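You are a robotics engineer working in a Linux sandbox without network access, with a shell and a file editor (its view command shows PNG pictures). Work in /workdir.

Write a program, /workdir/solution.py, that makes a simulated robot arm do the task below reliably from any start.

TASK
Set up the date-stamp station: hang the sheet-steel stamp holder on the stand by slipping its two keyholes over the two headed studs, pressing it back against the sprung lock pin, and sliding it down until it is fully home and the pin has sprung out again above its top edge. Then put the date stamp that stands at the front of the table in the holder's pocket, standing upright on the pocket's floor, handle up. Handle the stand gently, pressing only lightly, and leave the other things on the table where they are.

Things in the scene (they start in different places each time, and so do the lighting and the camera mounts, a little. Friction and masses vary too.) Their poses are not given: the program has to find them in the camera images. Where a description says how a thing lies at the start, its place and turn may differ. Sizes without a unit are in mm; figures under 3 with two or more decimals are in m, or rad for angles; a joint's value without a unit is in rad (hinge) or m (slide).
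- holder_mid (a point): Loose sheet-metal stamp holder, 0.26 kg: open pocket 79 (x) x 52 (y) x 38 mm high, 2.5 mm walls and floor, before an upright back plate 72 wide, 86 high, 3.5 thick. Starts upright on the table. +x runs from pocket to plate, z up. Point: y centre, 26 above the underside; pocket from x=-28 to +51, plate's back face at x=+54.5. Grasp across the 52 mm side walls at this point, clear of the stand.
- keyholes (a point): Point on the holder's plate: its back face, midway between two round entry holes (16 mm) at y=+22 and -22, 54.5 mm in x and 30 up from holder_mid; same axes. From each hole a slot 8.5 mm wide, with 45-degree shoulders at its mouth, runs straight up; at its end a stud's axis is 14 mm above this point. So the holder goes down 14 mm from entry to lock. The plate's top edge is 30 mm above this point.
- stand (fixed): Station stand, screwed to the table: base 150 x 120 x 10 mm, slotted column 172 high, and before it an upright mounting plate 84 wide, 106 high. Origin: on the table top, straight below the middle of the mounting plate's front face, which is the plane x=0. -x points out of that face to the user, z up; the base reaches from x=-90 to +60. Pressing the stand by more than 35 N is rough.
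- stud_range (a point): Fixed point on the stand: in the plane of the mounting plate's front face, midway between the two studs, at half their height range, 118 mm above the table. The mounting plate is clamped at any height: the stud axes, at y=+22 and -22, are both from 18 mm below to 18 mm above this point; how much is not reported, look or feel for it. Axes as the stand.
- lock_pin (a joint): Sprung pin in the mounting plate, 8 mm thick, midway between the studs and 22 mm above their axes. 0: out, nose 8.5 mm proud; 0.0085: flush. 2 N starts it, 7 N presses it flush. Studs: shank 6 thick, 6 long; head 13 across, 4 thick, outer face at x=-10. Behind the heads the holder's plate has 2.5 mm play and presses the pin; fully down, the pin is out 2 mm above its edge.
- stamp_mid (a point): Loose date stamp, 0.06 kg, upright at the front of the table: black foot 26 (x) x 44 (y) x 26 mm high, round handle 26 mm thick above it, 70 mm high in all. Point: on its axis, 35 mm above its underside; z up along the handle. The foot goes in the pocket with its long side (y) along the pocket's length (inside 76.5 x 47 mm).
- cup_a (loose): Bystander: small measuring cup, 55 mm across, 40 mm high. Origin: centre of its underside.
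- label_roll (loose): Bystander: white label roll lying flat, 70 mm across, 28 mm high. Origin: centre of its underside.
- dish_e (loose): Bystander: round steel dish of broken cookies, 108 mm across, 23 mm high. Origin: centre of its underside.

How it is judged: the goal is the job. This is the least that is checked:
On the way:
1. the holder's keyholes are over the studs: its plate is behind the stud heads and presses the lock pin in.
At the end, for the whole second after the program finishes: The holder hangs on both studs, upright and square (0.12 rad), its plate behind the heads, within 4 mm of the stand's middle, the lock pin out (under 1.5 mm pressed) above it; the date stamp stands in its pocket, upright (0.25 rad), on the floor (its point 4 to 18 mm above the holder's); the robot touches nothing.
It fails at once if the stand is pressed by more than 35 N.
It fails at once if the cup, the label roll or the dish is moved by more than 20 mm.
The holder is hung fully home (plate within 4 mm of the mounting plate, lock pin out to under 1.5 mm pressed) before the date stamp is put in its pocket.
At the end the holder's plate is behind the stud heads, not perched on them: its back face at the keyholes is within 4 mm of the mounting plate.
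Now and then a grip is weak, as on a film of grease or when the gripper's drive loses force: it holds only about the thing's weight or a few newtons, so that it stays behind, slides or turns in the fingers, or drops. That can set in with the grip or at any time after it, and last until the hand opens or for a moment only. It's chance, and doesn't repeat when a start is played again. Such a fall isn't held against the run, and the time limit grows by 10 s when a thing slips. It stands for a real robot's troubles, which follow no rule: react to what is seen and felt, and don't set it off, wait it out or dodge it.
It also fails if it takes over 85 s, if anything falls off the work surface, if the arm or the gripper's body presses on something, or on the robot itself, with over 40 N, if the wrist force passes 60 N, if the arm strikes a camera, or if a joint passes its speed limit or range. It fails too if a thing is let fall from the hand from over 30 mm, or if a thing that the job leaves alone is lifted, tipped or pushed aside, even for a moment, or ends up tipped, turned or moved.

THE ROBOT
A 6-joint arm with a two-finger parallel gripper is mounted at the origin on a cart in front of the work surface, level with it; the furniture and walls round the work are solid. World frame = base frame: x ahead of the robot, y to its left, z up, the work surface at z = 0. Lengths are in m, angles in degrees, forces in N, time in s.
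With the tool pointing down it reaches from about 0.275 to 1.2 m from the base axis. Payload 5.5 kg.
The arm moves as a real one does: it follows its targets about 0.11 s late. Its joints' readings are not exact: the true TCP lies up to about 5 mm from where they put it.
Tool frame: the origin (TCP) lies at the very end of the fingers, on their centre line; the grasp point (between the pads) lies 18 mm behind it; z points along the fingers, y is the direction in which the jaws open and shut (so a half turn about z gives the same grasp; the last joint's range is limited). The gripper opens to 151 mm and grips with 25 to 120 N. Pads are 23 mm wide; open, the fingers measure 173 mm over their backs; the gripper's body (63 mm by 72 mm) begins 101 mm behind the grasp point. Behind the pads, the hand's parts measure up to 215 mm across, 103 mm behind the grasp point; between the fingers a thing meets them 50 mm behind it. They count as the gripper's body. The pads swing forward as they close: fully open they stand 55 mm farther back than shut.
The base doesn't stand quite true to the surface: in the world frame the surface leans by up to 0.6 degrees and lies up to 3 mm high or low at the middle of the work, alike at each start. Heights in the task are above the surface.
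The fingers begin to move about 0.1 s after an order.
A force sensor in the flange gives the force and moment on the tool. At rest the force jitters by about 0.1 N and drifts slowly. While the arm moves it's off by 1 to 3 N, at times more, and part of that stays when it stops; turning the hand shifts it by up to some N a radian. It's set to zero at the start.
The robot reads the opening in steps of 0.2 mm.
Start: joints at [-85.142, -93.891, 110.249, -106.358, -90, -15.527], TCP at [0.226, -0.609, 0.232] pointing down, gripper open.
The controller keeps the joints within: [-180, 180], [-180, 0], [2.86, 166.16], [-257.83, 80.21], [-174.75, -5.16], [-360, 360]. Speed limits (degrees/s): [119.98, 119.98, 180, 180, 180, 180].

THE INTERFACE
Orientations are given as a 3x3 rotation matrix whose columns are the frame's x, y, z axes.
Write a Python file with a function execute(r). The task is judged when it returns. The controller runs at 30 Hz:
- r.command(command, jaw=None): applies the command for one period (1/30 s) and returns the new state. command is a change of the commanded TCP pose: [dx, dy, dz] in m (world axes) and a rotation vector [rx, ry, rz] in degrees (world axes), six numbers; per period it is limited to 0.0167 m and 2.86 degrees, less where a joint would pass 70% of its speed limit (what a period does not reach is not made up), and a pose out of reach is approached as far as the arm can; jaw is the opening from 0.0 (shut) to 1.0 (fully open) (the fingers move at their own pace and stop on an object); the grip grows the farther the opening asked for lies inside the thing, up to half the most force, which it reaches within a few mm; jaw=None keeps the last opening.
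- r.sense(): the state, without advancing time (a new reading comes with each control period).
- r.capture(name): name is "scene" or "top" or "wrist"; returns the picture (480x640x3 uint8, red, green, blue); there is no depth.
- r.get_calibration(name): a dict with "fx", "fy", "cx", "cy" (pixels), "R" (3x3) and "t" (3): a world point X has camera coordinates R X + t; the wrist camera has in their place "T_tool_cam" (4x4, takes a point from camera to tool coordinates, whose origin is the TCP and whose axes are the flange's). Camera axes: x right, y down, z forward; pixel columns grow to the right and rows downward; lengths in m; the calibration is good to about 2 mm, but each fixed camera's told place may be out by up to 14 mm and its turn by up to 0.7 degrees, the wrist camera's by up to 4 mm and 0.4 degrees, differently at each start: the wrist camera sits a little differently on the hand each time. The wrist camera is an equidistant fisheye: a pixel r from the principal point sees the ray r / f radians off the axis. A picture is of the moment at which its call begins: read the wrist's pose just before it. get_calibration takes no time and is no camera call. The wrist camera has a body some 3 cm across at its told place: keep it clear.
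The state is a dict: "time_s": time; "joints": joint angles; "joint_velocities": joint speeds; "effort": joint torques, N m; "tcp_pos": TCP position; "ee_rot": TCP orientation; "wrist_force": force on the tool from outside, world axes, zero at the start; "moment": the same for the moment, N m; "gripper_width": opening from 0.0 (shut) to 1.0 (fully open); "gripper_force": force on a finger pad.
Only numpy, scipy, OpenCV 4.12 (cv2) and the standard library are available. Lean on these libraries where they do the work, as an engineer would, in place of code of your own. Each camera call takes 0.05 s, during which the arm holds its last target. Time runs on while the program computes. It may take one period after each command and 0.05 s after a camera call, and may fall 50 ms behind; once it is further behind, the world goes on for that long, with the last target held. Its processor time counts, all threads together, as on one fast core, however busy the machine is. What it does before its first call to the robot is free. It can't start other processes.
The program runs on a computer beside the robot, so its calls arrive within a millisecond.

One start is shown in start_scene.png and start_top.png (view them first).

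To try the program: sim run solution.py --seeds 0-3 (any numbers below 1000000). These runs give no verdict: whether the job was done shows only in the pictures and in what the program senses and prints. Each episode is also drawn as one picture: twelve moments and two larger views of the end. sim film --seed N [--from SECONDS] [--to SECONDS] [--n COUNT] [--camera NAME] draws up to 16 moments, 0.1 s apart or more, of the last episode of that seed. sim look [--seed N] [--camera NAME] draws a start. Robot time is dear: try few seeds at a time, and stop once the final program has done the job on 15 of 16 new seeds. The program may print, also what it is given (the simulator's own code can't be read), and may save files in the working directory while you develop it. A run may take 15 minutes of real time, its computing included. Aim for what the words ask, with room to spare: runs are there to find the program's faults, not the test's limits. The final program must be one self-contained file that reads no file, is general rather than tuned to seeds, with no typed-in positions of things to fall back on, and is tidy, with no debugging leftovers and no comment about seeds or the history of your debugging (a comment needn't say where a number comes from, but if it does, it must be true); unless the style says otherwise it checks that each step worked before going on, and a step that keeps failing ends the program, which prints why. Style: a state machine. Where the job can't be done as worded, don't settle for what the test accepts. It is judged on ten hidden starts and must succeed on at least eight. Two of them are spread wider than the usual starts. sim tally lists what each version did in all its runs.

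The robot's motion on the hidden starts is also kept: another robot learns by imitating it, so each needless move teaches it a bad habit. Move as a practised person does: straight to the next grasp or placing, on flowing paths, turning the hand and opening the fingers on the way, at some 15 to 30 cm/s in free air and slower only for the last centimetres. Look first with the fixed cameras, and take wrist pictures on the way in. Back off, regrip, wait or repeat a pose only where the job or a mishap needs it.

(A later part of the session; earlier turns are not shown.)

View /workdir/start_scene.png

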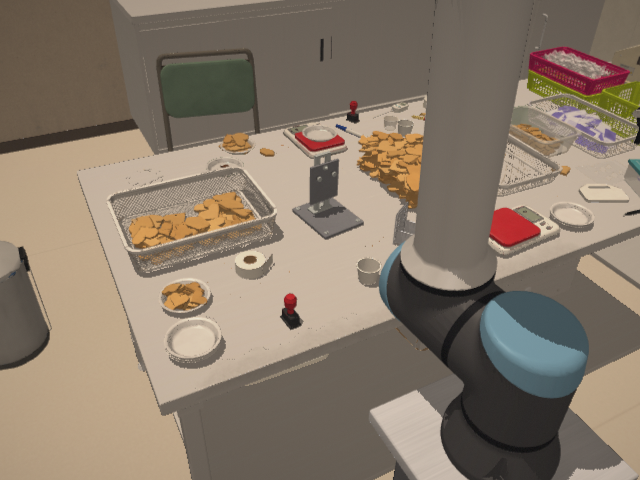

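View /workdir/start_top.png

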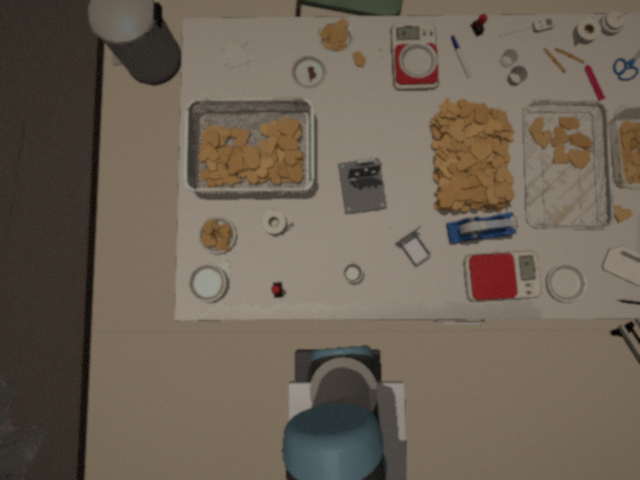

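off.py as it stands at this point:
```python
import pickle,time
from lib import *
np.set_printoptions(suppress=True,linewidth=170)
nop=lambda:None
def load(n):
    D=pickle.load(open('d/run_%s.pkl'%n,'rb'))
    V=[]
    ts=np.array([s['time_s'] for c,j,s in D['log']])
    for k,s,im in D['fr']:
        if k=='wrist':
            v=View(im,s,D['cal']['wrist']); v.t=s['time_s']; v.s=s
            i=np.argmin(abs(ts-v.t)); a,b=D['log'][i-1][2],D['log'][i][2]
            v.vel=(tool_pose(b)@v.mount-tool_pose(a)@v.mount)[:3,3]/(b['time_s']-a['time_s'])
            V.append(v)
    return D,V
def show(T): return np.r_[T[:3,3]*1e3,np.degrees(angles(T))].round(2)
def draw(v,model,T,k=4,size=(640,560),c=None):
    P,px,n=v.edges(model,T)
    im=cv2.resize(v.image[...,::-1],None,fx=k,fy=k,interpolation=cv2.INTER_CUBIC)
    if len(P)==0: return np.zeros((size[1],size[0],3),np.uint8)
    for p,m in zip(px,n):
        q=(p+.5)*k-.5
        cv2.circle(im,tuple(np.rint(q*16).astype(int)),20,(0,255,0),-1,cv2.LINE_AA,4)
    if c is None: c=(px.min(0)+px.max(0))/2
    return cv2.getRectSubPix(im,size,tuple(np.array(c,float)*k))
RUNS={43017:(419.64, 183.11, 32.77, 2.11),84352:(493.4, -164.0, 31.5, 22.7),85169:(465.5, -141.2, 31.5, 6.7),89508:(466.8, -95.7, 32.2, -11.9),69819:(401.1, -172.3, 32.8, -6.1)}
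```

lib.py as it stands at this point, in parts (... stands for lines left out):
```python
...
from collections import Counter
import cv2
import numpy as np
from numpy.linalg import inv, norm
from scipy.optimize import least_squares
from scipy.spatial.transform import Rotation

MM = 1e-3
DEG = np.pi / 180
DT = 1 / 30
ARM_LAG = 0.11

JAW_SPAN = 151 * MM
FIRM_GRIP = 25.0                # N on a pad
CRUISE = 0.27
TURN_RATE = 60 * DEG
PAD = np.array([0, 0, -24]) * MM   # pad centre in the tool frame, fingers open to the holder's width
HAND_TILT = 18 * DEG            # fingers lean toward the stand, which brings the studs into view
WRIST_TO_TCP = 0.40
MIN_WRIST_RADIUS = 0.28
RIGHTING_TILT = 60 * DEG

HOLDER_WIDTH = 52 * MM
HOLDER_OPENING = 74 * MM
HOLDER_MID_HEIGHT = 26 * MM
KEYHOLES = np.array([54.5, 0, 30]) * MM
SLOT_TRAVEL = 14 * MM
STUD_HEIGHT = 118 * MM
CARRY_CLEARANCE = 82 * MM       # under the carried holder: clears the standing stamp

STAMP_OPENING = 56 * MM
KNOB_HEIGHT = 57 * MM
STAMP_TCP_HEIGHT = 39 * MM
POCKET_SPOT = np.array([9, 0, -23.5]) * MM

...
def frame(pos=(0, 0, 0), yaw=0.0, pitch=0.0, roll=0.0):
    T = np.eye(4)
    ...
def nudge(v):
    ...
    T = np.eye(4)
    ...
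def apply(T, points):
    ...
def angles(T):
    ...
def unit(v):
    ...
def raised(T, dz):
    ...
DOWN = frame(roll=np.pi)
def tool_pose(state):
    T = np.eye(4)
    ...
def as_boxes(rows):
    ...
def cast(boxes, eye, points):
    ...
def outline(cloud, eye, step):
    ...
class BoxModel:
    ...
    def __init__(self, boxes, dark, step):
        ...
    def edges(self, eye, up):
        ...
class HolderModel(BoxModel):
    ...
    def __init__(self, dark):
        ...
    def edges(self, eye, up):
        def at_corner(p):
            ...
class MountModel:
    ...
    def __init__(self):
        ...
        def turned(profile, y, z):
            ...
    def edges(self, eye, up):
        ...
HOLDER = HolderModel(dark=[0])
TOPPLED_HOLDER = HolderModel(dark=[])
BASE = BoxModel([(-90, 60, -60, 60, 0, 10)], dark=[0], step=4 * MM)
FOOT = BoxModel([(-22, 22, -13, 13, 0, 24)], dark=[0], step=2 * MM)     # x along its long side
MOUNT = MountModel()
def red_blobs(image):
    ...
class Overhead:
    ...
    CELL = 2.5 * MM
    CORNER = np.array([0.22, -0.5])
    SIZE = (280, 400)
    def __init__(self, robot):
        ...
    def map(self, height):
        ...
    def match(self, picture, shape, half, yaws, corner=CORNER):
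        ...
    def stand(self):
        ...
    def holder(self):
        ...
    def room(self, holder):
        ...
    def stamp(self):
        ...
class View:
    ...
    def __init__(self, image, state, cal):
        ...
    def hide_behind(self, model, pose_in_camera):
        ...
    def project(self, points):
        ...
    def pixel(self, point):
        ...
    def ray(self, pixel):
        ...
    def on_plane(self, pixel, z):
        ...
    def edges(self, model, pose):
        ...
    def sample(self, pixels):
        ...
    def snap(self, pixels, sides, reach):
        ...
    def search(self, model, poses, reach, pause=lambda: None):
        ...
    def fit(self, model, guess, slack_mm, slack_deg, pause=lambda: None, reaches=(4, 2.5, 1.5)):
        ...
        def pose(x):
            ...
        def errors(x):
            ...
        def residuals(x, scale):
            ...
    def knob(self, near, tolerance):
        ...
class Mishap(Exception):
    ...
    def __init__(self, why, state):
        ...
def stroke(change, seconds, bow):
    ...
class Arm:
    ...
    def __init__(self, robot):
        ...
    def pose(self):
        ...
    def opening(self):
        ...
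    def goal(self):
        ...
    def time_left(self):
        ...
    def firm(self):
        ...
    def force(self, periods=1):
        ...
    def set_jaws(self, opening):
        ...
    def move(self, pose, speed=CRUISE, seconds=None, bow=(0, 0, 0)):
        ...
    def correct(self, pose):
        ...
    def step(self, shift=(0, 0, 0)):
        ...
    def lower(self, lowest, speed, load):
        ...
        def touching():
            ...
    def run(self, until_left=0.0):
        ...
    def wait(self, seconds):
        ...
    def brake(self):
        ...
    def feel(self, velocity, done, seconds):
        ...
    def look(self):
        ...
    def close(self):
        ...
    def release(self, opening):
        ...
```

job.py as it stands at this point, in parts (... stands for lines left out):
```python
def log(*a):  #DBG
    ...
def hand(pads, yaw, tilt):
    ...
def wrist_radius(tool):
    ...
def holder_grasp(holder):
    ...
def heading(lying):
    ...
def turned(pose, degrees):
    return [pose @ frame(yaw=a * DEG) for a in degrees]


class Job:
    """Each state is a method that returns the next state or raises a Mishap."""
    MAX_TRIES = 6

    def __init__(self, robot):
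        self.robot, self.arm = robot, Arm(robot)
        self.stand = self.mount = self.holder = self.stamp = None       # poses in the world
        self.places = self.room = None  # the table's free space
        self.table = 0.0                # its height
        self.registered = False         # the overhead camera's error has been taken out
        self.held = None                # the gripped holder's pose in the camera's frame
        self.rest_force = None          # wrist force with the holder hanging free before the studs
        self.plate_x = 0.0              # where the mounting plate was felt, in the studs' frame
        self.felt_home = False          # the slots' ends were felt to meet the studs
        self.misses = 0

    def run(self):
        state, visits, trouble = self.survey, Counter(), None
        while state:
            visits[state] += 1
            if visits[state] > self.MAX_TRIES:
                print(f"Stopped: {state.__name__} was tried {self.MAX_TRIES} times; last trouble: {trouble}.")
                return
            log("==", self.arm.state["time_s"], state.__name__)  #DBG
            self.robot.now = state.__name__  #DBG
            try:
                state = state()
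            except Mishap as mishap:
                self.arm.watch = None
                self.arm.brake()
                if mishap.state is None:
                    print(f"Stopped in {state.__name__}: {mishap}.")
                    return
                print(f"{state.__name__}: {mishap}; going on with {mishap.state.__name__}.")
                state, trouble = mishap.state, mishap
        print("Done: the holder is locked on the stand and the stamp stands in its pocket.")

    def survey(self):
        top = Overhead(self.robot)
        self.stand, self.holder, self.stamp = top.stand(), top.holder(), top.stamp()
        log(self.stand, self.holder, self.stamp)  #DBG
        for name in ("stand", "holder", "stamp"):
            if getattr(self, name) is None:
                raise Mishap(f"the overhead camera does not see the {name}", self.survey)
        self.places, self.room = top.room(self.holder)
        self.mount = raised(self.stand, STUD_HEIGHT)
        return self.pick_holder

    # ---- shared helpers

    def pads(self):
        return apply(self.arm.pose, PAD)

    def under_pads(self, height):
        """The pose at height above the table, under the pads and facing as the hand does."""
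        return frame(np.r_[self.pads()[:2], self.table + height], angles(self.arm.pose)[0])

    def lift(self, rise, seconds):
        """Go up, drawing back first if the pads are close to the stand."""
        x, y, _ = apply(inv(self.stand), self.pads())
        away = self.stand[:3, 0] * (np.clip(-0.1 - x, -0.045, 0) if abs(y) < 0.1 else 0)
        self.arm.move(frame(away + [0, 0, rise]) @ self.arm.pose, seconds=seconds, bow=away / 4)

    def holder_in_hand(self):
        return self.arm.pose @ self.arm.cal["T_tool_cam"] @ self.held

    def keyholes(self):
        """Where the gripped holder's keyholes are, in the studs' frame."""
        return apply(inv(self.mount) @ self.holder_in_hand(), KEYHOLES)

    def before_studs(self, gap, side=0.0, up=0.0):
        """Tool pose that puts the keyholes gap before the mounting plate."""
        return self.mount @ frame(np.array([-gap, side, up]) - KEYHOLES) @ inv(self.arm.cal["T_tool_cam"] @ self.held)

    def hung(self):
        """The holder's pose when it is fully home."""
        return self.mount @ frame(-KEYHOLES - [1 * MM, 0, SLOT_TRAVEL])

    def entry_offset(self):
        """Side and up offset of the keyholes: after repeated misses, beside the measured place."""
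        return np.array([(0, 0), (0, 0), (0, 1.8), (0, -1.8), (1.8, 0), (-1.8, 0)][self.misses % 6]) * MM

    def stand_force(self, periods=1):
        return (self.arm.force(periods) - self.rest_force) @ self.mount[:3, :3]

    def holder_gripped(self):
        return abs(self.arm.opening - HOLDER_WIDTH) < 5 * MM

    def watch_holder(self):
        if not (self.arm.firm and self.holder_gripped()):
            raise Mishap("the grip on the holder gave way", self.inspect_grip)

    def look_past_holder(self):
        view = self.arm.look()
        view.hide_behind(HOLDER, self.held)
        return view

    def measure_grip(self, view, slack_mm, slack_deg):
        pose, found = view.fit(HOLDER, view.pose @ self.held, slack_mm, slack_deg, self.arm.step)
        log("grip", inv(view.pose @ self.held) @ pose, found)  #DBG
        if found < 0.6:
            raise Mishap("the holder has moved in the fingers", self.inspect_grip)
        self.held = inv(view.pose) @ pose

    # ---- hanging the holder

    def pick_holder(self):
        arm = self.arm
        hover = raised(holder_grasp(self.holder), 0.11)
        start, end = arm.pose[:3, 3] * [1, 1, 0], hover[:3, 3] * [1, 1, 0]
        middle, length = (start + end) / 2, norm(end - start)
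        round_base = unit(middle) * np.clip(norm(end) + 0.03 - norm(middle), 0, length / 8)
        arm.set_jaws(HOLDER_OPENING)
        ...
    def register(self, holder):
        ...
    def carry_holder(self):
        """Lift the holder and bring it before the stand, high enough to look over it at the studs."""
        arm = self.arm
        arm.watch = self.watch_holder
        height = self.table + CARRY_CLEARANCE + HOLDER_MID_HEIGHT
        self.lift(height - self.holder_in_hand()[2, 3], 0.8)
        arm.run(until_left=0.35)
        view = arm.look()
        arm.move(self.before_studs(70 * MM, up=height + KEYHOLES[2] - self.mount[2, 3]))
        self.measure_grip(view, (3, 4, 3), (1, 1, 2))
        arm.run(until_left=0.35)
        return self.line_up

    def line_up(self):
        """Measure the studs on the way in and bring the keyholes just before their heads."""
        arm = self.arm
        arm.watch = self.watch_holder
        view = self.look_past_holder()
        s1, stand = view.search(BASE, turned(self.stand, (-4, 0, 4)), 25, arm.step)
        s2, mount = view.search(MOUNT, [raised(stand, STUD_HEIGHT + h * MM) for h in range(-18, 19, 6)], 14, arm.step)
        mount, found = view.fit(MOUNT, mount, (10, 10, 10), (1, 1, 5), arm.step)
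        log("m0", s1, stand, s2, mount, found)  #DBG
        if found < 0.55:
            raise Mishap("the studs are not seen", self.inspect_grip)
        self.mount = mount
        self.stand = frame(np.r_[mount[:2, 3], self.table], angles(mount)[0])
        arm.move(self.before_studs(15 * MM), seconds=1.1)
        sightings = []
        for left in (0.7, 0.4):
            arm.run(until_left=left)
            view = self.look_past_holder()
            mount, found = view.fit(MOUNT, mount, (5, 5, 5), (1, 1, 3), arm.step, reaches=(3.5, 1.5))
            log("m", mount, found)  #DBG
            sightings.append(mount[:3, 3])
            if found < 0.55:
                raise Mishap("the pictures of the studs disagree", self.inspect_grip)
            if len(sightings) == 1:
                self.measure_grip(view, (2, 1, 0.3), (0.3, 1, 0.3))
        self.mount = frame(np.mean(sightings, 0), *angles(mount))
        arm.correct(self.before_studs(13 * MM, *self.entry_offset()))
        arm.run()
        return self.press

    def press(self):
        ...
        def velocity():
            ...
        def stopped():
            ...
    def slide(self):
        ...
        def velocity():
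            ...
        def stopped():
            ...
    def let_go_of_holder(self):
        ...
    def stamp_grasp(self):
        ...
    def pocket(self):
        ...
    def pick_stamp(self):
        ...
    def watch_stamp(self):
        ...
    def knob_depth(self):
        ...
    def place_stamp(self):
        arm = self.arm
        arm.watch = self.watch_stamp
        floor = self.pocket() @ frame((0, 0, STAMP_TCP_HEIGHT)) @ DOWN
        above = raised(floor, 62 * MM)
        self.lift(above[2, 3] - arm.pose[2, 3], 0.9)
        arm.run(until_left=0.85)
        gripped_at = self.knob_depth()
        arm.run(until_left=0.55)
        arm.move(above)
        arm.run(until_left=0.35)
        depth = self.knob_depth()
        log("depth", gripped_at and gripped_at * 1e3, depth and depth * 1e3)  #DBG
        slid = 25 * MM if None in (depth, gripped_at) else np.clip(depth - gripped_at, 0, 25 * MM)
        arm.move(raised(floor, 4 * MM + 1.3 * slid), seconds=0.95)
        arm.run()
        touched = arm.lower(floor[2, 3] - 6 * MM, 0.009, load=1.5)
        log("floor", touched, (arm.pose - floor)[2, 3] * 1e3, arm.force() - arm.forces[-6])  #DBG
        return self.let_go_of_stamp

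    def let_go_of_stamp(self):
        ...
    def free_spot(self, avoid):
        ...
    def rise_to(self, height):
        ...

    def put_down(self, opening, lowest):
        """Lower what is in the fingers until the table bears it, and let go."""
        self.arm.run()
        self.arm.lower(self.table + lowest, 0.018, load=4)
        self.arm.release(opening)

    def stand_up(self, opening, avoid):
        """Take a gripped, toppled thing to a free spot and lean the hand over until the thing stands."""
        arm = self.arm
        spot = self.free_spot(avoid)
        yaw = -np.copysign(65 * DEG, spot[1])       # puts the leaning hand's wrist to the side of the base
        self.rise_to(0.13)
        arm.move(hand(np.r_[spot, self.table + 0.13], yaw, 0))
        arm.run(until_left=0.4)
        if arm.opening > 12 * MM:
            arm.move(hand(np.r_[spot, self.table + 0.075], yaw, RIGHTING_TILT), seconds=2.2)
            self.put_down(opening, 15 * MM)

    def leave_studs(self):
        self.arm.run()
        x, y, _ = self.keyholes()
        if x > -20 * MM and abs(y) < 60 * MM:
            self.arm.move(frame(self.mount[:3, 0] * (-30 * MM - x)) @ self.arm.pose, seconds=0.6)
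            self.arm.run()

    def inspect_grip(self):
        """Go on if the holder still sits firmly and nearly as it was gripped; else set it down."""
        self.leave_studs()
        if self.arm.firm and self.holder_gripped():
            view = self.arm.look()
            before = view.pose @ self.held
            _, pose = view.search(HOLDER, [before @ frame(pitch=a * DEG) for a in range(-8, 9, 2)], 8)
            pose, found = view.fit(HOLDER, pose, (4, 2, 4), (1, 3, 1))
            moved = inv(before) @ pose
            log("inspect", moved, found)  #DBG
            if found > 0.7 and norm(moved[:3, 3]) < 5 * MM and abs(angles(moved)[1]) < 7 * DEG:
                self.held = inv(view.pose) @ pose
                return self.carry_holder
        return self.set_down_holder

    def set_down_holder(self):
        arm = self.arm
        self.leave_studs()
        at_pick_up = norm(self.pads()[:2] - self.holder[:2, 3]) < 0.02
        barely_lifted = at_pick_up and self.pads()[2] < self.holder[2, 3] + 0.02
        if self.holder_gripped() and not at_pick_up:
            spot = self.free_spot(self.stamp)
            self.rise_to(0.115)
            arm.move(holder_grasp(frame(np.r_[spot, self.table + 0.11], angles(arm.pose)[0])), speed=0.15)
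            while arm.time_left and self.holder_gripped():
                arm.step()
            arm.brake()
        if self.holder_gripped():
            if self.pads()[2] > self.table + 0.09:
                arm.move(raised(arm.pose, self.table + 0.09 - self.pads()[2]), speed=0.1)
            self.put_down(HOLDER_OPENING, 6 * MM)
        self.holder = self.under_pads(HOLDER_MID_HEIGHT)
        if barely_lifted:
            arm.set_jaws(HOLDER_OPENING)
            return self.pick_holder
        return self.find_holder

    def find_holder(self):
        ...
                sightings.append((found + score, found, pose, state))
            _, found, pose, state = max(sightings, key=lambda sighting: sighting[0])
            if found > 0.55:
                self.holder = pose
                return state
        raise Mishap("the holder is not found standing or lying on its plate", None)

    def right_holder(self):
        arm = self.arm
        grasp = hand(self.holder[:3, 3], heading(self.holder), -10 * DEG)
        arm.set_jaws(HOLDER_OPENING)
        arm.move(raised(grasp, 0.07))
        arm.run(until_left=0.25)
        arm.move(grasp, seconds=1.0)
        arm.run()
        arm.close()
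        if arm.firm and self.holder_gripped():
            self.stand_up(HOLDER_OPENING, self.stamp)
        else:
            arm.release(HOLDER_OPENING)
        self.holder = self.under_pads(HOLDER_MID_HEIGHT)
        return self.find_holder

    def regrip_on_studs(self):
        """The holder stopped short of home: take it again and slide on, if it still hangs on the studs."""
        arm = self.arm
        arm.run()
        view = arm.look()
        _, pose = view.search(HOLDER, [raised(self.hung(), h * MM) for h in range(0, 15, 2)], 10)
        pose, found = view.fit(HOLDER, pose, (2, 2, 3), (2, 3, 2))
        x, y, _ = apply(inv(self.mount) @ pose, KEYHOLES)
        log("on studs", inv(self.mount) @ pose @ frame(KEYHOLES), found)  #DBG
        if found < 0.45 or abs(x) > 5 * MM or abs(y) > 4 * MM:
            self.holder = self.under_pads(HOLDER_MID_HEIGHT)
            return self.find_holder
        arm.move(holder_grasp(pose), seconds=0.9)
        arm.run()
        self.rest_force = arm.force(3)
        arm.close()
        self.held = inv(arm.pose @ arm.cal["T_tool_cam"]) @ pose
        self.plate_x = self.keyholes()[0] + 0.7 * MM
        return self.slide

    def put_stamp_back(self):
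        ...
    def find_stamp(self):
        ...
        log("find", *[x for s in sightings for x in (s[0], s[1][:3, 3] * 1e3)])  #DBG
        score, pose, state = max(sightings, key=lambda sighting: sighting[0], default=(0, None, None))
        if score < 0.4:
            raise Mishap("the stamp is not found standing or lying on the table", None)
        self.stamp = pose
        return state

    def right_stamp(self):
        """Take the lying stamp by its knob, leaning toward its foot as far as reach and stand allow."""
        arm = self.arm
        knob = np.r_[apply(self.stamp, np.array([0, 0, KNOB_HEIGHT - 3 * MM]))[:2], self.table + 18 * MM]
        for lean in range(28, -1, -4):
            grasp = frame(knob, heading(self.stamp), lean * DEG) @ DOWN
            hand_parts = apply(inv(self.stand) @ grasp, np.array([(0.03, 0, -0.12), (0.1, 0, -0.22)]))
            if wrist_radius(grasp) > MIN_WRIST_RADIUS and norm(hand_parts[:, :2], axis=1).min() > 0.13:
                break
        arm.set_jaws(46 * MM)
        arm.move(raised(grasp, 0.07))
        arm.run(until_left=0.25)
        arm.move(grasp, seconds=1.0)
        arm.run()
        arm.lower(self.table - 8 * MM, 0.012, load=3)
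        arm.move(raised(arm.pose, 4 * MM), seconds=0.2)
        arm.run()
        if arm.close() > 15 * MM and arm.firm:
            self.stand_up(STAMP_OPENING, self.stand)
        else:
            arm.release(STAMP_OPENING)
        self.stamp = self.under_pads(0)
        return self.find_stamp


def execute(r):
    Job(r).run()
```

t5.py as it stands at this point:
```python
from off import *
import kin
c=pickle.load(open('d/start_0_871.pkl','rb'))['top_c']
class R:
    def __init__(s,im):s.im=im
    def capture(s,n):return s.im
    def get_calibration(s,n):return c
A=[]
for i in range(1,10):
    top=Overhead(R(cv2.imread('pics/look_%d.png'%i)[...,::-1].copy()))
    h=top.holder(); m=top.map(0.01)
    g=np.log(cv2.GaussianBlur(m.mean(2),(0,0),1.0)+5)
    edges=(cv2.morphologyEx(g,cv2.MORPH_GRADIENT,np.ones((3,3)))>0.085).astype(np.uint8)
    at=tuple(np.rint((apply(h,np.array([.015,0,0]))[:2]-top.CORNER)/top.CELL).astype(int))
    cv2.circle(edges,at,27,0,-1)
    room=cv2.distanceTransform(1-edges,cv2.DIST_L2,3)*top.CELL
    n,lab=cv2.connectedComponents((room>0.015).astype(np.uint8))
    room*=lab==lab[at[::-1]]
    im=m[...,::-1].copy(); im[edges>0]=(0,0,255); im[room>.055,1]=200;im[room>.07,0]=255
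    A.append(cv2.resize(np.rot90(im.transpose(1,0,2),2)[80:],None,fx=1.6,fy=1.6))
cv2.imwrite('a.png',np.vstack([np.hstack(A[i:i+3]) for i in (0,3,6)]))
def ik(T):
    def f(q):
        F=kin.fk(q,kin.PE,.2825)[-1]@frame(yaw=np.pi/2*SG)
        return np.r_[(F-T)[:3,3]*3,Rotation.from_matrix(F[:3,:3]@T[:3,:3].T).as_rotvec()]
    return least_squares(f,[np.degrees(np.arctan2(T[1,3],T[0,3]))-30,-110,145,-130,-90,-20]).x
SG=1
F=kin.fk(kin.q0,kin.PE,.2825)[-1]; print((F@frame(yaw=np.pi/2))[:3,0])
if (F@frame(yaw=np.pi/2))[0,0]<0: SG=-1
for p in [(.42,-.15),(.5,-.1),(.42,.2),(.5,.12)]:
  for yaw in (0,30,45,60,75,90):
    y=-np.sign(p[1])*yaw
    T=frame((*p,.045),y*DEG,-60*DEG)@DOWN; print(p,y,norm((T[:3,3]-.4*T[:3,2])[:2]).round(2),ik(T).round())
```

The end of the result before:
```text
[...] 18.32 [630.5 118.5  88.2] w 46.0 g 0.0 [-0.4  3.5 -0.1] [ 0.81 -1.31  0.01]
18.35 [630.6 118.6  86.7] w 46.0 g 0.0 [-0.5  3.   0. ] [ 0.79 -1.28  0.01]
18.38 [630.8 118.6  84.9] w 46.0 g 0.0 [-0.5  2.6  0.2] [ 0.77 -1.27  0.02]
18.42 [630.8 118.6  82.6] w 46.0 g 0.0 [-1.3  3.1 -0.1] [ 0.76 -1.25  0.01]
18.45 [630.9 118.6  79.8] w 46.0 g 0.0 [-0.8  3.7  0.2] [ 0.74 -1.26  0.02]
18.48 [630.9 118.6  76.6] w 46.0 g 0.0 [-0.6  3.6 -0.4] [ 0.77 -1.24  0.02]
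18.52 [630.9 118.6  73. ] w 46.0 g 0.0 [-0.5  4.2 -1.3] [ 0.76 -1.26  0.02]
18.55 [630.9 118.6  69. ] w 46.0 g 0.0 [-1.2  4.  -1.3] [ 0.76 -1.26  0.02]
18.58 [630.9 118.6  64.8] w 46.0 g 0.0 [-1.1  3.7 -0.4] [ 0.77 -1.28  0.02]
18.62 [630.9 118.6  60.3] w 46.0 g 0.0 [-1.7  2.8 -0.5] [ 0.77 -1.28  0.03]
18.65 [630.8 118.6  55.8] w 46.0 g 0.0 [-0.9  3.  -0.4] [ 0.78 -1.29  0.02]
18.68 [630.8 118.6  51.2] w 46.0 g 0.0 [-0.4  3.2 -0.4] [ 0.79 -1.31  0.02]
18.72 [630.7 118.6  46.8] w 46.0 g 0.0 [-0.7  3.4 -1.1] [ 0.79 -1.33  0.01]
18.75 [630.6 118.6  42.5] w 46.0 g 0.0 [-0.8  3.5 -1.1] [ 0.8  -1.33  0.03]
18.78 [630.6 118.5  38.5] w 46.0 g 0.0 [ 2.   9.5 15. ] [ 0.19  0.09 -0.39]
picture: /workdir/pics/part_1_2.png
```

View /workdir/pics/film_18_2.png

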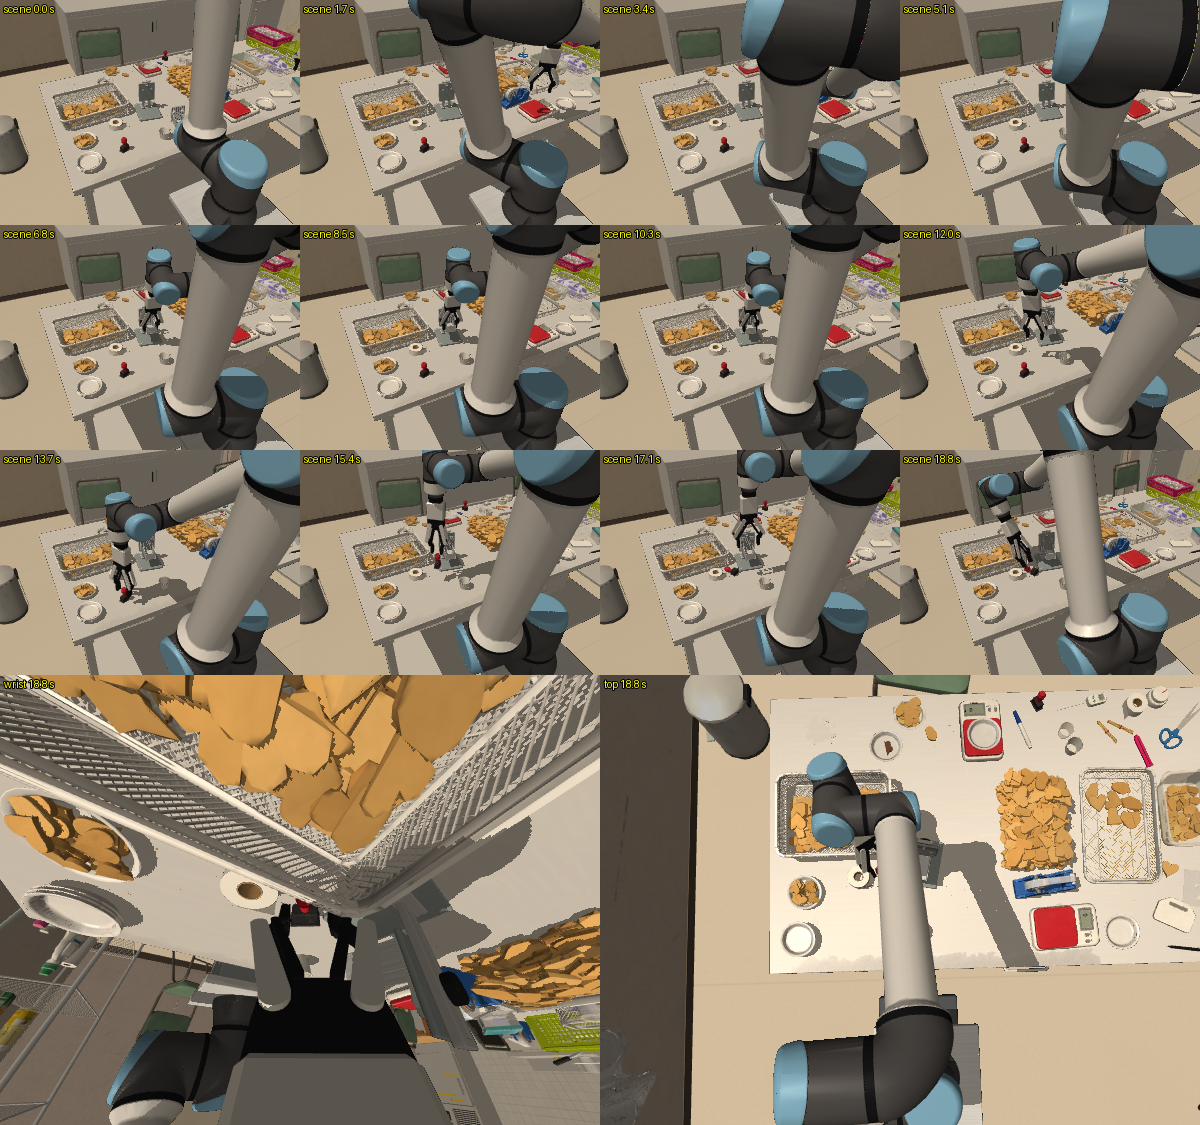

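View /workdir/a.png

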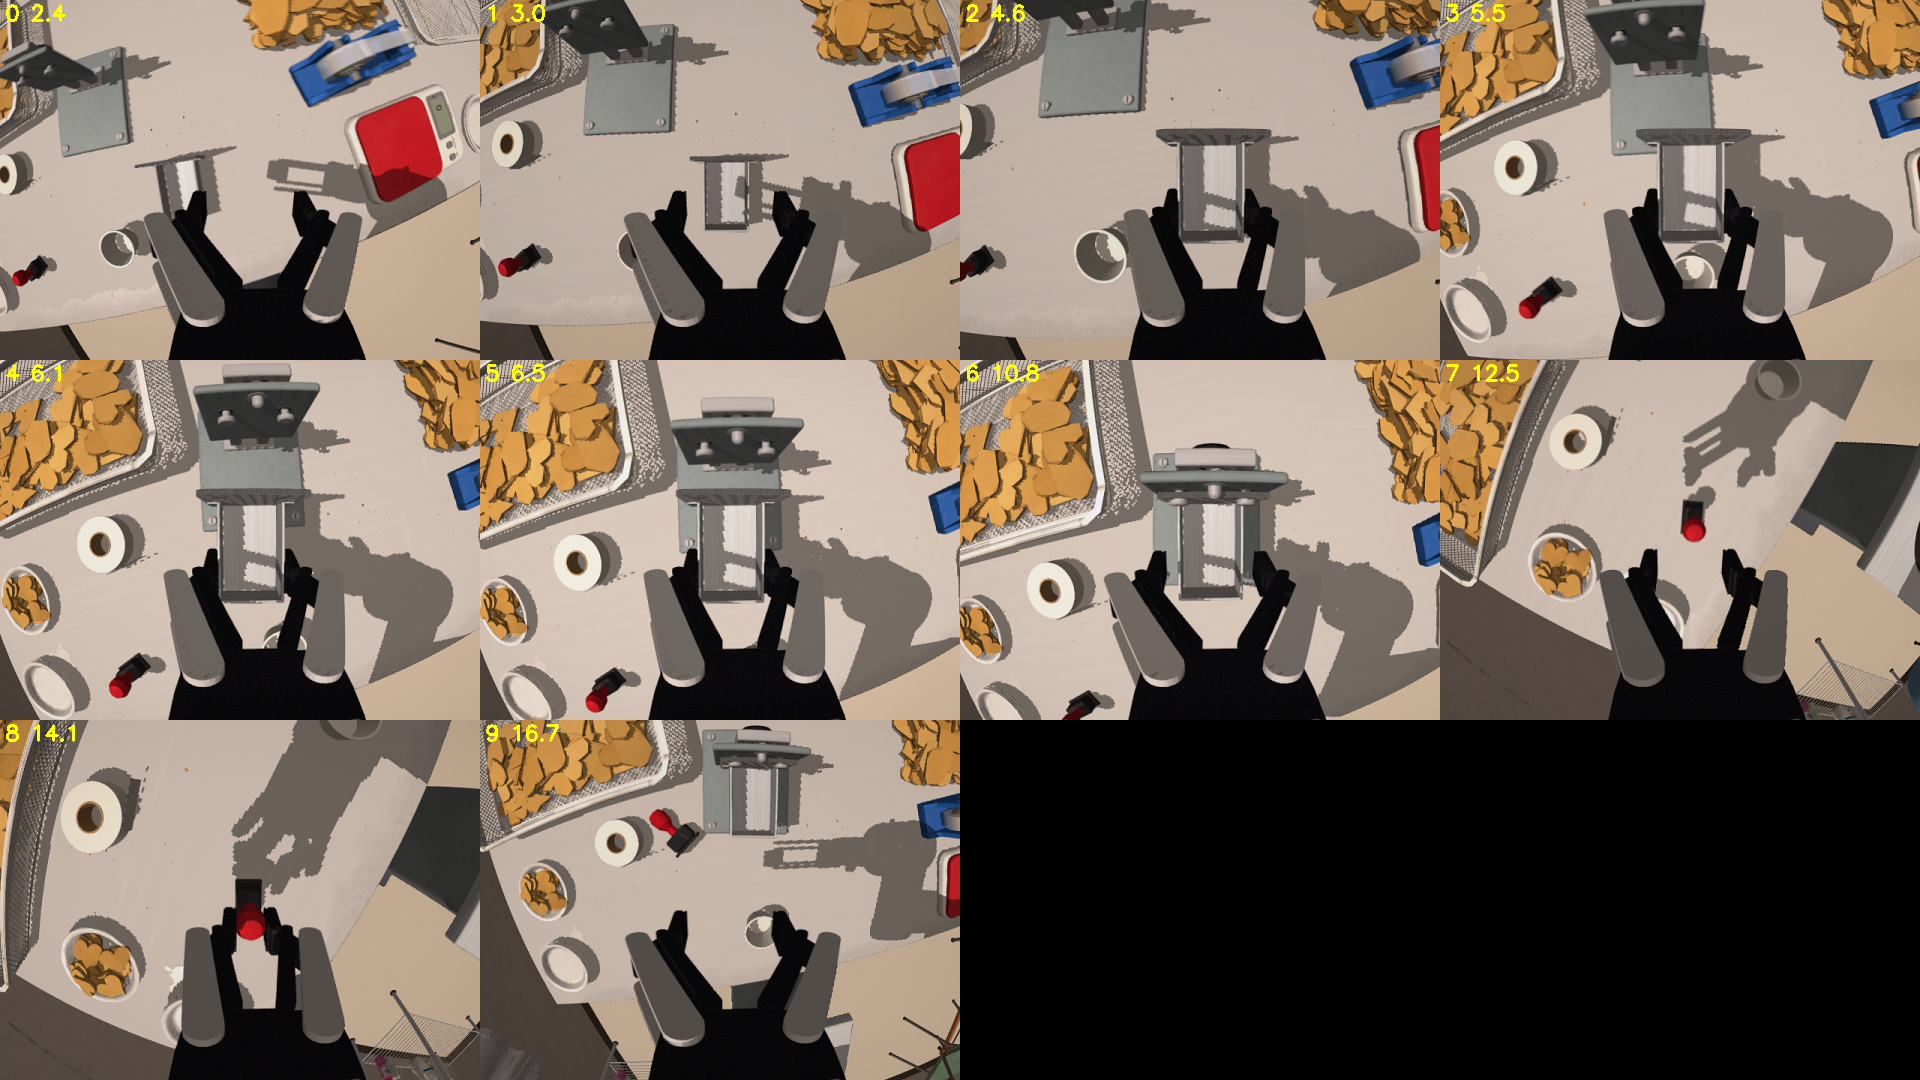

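```bash
cd /workdir; python3 - <<'E'
s=open('lib.py').read()
s=s.replace("FIRM_GRIP = 25.0","FIRM_GRIP = 15.0")
open('lib.py','w').write(s)
s=open('job.py').read()
def rep(a,b):
    global s
    assert a in s,a
    s=s.replace(a,b)
a=s.index("    def measure_grip");b=s.index("    # ---- hanging")
s=s[:a]+'''    def measure_grip(self, view, slack_mm, slack_deg):
        """Update the holder's pose in the hand; it may have pivoted a little between the pads."""
        before = view.pose @ self.held
        _, pose = view.search(HOLDER, [before @ frame(pitch=a * DEG) for a in range(-6, 7, 2)], 8, self.arm.step)
        pose, found = view.fit(HOLDER, pose, slack_mm, slack_deg, self.arm.step, reaches=(3, 1.5))
        log("grip", inv(before) @ pose, found)  #DBG
        if found < 0.6 or norm((pose - before)[:3, 3]) > 8 * MM:
            raise Mishap("the holder has shifted in the fingers", self.set_down_holder)
        self.held = inv(view.pose) @ pose

'''+s[b:]
rep("self.measure_grip(view, (3, 4, 3), (1, 1, 2))","self.measure_grip(view, (3, 3, 3), (1, 2, 2))")
rep("self.measure_grip(view, (2, 1, 0.3), (0.3, 1, 0.3))","self.measure_grip(view, (2, 2, 0.3), (0.3, 2, 0.3))")
a=s.index("    def inspect_grip");b=s.index("    def set_down_holder")
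s=s[:a]+'''    def inspect_grip(self):
        """Carry on, measuring the holder anew, if the fingers press firmly on it; else set it down."""
        self.leave_studs()
        return self.carry_holder if self.arm.firm and self.holder_gripped() else self.set_down_holder

'''+s[b:]
rep('''        arm.move(self.before_studs(70 * MM, up=height + KEYHOLES[2] - self.mount[2, 3]))
''','''        round_stand = -self.mount[:3, 0] * max(self.keyholes()[0] + VIEWING_GAP, 0) / 3
        arm.move(self.before_studs(VIEWING_GAP, up=height + KEYHOLES[2] - self.mount[2, 3]), bow=round_stand)
''')
rep('''(1, 2, 2))
        arm.run(until_left=0.35)''','''(1, 2, 2))
        arm.run(until_left=0.3)''')
rep('''        self.lift(above[2, 3] - arm.pose[2, 3], 0.9)
        arm.run(until_left=0.85)
        gripped_at = self.knob_depth()
        arm.run(until_left=0.55)
        arm.move(above)
''','''        self.lift(65 * MM, 0.7)
        arm.step()
        gripped_at = self.knob_depth()
        arm.run(until_left=0.35)
        arm.move(above, bow=(0, 0, abs(above[2, 3] - arm.goal[2]) / 4))
''')
a=s.index("    def stand_up");b=s.index("    def leave_studs")
s=s[:a]+'''    def reset_toppled(self, tilt, opening, avoid):
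        """Take a gripped, toppled thing to a free spot and put it down there with the hand leaning by tilt."""
        arm = self.arm
        spot = self.free_spot(avoid)
        yaw = -np.copysign(65 * DEG, spot[1])       # puts the leaning hand's wrist to the side of the base
        self.rise_to(0.13)
        arm.move(hand(np.r_[spot, self.table + 0.13], yaw, 0))
        arm.run(until_left=0.4)
        if arm.opening > 12 * MM:
            arm.move(hand(np.r_[spot, self.table + 0.075], yaw, tilt), seconds=2.2)
            self.put_down(opening, 0)

'''+s[b:]
a=s.index("    def right_holder");b=s.index("    def regrip_on_studs")
s=s[:a]+'''    def right_holder(self):
        """Take the lying holder from above and turn it far enough to settle on its floor."""
        arm = self.arm
        grasp = hand(self.holder[:3, 3], heading(self.holder), -10 * DEG)
        arm.set_jaws(HOLDER_OPENING)
        arm.move(raised(grasp, 0.06))
        arm.run()
        if arm.lower(grasp[2, 3], 0.02, load=4):
            raise Mishap("something is in the way of the hand", self.find_holder)
        arm.close()
        if arm.firm and self.holder_gripped():
            self.reset_toppled(RIGHTING_TILT, HOLDER_OPENING, self.stamp)
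        else:
            arm.release(HOLDER_OPENING)
        self.holder = self.under_pads(HOLDER_MID_HEIGHT)
        return self.find_holder

'''+s[b:]
a=s.index("    def right_stamp");b=s.index("def execute")
s=s[:a]+'''    def right_stamp(self):
        """Take the lying stamp by its knob and stand it up; without room to lean, first move it to a free spot."""
        arm = self.arm
        knob = np.r_[apply(self.stamp, np.array([0, 0, KNOB_HEIGHT - 3 * MM]))[:2], self.table + 0.07]
        leaning = frame(knob, heading(self.stamp), 26 * DEG) @ DOWN
        under_hand, camera = apply(leaning, np.array([(0, 0, -0.05), (0.1, 0, -0.22)]))[:, :2]
        can_lean = (self.room[norm(self.places - under_hand, axis=1).argmin()] > 0.04
                    and norm(camera - self.stand[:2, 3]) > 0.09 and wrist_radius(leaning) > MIN_WRIST_RADIUS)
        arm.set_jaws(46 * MM)
        arm.move(leaning if can_lean else frame(knob, heading(self.stamp)) @ DOWN)
        arm.run()
        arm.lower(self.table - 8 * MM, 0.018, load=3)
        if arm.pose[2, 3] > self.table + 20 * MM:
            raise Mishap("something is in the way of the hand", self.find_stamp)
        arm.move(raised(arm.pose, 4 * MM), seconds=0.2)
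        arm.run()
        if arm.close() > 15 * MM and arm.firm:
            self.reset_toppled(RIGHTING_TILT if can_lean else 0, STAMP_OPENING, self.stand)
        else:
            arm.release(STAMP_OPENING)
        self.stamp = self.under_pads(0)
        return self.find_stamp


'''+s[b:]
open('job.py','w').write(s)
s=open('lib.py').read()
rep("CARRY_CLEARANCE =","VIEWING_GAP = 62 * MM           # between the plates when the studs are first measured\nCARRY_CLEARANCE =")
open('lib.py','w').write(s)
E
mkdir -p looks; for s in $(seq 100 147); do f=$(sim look --seed $s --camera top | sed 's/picture: //'); mv $f looks/$s.png; done
cat > t6.py <<'E'
from off import *
c=pickle.load(open('d/start_0_871.pkl','rb'))['top_c']
class R:
    def __init__(s,im):s.im=im
    def capture(s,n):return s.im
    def get_calibration(s,n):return c
A=[];SC=[]
m0=Overhead.match
def m(s,*a): r=m0(s,*a); SC.append(round(r[0],2)); return r
Overhead.match=m
for i in range(100,148):
    top=Overhead(R(cv2.imread('looks/%d.png'%i)[...,::-1].copy())); SC.clear()
    P=[top.stand(),top.holder(),top.stamp()]
    print(i,SC,*[None if p is None else show(p)[[0,1,3]].round() for p in P])
    im=np.clip(top.map(0.02)[...,::-1]*1.4,0,255).astype(np.uint8).copy()
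    for p in P:
        if p is None: continue
        a,b=((apply(p,np.array([[0,0,0],[.06,0,0]]))[:,:2]-top.CORNER)/top.CELL).astype(int)
        cv2.line(im,tuple(a),tuple(b),(0,255,0),1)
    A.append(np.rot90(im.transpose(1,0,2),2)[60:255,40:360])
cv2.imwrite('a.png',np.vstack([np.hstack(A[i:i+6]) for i in range(0,48,6)]))
E
python3 t6.py
```

View /workdir/a.png

```text
100 [0.86, 0.75] [652.   2. -16.] [445. 230.  30.] None
101 [0.9, 0.87, 0.86] [660. -38.   0.] [425. -92.   0.] [414. 196. -30.]
102 [0.93, 0.75, 0.87] [572. -65.  -4.] [ 398. -280.   18.] [425. 204.  40.]
103 [0.94, 0.93, 0.93] [545.  10.   8.] [360. 160.  18.] [ 446. -208.    0.]
104 [0.92, 0.87, 0.88] [ 650. -120.  -12.] [425. 188.   6.] [472. -74.  30.]
105 [0.93, 0.86, 0.88] [ 650. -110.    0.] [ 408. -245.   12.] [360. 246.  30.]
106 [0.77, 0.8, 0.78] [610. -78.  -4.] [450. 110.  -6.] [ 342. -206.  -40.]
107 [0.89, 0.88, 0.81] [ 608. -135.    4.] [ 375. -262.   36.] [387. 177. -90.]
108 [0.81, 0.91, 0.92] [688. -25.  -8.] [ 388. -178.   30.] [535. 246. -40.]
109 [0.95, 0.84, 0.9] [630. -48.  -8.] [430. 112.  12.] [ 361. -190.  -50.]
110 [0.89, 0.63, 0.69] [545. -95.  -4.] [350. 215.  24.] [409. -70.  80.]
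111 [0.71, 0.59, 0.87] [448. 190.  44.] [ 605. -118.   12.] [ 416. -151.    0.]
112 [0.87, 0.82, 0.86] [650. -45. -16.] [382. 165.   0.] [ 481. -186.   80.]
113 [0.95, 0.92, 0.88] [675. -78.   0.] [ 468. -122.   -6.] [380. 209. -70.]
114 [0.91, 0.9, 0.89] [ 648. -132.    4.] [472. 135.  12.] [ 459. -140.    0.]
115 [0.96, 0.86, 0.86] [548. -32.   8.] [ 348. -222.    6.] [357. 212.  50.]
116 [0.95, 0.88, 0.87] [662. -50.  12.] [442. -48.  12.] [445. 174. -30.]
117 [0.82, 0.89, 0.89] [675. -70.  -8.] [ 465. -112.    6.] [389. 136. -40.]
118 [0.95, 0.92, 0.89] [638. -70. -12.] [ 360. -155.   30.] [515. 175. -20.]
119 [0.92, 0.85, 0.92] [608.  -5.  -8.] [440.  80. -12.] [ 433. -183.  -10.]
120 [0.93, 0.88, 0.91] [652. -90.   4.] [420. 180.   6.] [ 493. -100.   30.]
121 [0.96, 0.85, 0.8] [622. -12.   0.] [ 375. -215.    6.] [444. 158.   0.]
122 [0.95, 0.89] [652. -52.  -8.] [505. 100. -12.] None
123 [0.78, 0.58, 0.74] [682. -55. -12.] [502. -68.   6.] [372. 221.  70.]
124 [0.93, 0.82, 0.91] [648. -98.   8.] [468. 202.  18.] [ 406. -240.   50.]
125 [0.88, 0.94, 0.91] [678. -28. -12.] [ 500. -128.   30.] [401. 260. -10.]
126 [0.94, 0.81, 0.9] [642. -32.  12.] [450. 288.  36.] [ 367. -203.  -40.]
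127 [0.96, 0.88, 0.91] [612. -40.  12.] [448. 265.  24.] [ 383. -224.   40.]
128 [0.93, 0.73, 0.89] [685.   8.  -4.] [478.  92.  30.] [487. -69. -20.]
129 [0.85, 0.79, 0.85] [618. -68.   8.] [ 398. -105.    0.] [437. 293.   0.]
130 [0.81, 0.89, 0.91] [662.  30.  -4.] [478. 190.  12.] [ 500. -104.   30.]
131 [0.9, 0.83, 0.93] [ 635. -100.  -12.] [395. 248.  12.] [ 402. -252.  -10.]
132 [0.72, 0.69, 0.92] [670.   8.  -4.] [510. 218.  30.] [ 483. -200.   30.]
133 [0.75, 0.66, 0.78] [ 582. -125.    4.] [ 380. -235.   30.] [380. 147.  30.]
134 [0.95, 0.93, 0.88] [630. -98.   8.] [388. 242.  18.] [ 477. -114.   20.]
135 [0.91, 0.77, 0.8] [628. -82.  12.] [495. 110.  12.] [ 382. -231.  -40.]
136 [0.95, 0.92, 0.88] [655. -82.  -8.] [ 402. -102.   -6.] [464. 198.  40.]
137 [0.95, 0.86, 0.86] [652. -52.   4.] [428. 275.   6.] [ 503. -169.  -20.]
138 [0.96, 0.94, 0.91] [622. -90.  12.] [388. -85.  -6.] [414. 288.  30.]
139 [0.94, 0.57, 0.9] [ 610. -128.  -16.] [450. 182. -12.] [335. 277.   0.]
140 [0.92, 0.81, 0.79] [648. -52.  -8.] [515. 270.  -6.] [ 432. -155.  -20.]
141 [0.87, 0.61, 0.79] [590. -45. -12.] [ 452. -415.    6.] [431. 270. -20.]
142 [0.94, 0.91, 0.88] [608.  -8.  12.] [480. 220.  -6.] [ 411. -228.   80.]
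143 [0.97, 0.9, 0.91] [598. -40.   4.] [ 502. -198.  -12.] [357. 238. -10.]
144 [0.96, 0.9, 0.87] [ 612. -102.  -12.] [ 360. -142.   30.] [487. 172. -90.]
145 [0.92, 0.87, 0.89] [ 582. -110.  -12.] [408. -62.  24.] [525. 275. -10.]
146 [0.83, 0.6, 0.63] [665.   5.  -8.] [ 465. -178.   18.] [400. 207.  30.]
147 [0.92, 0.91, 0.92] [595.  -2.   0.] [370. 242.  24.] [ 377. -174.    0.]
```

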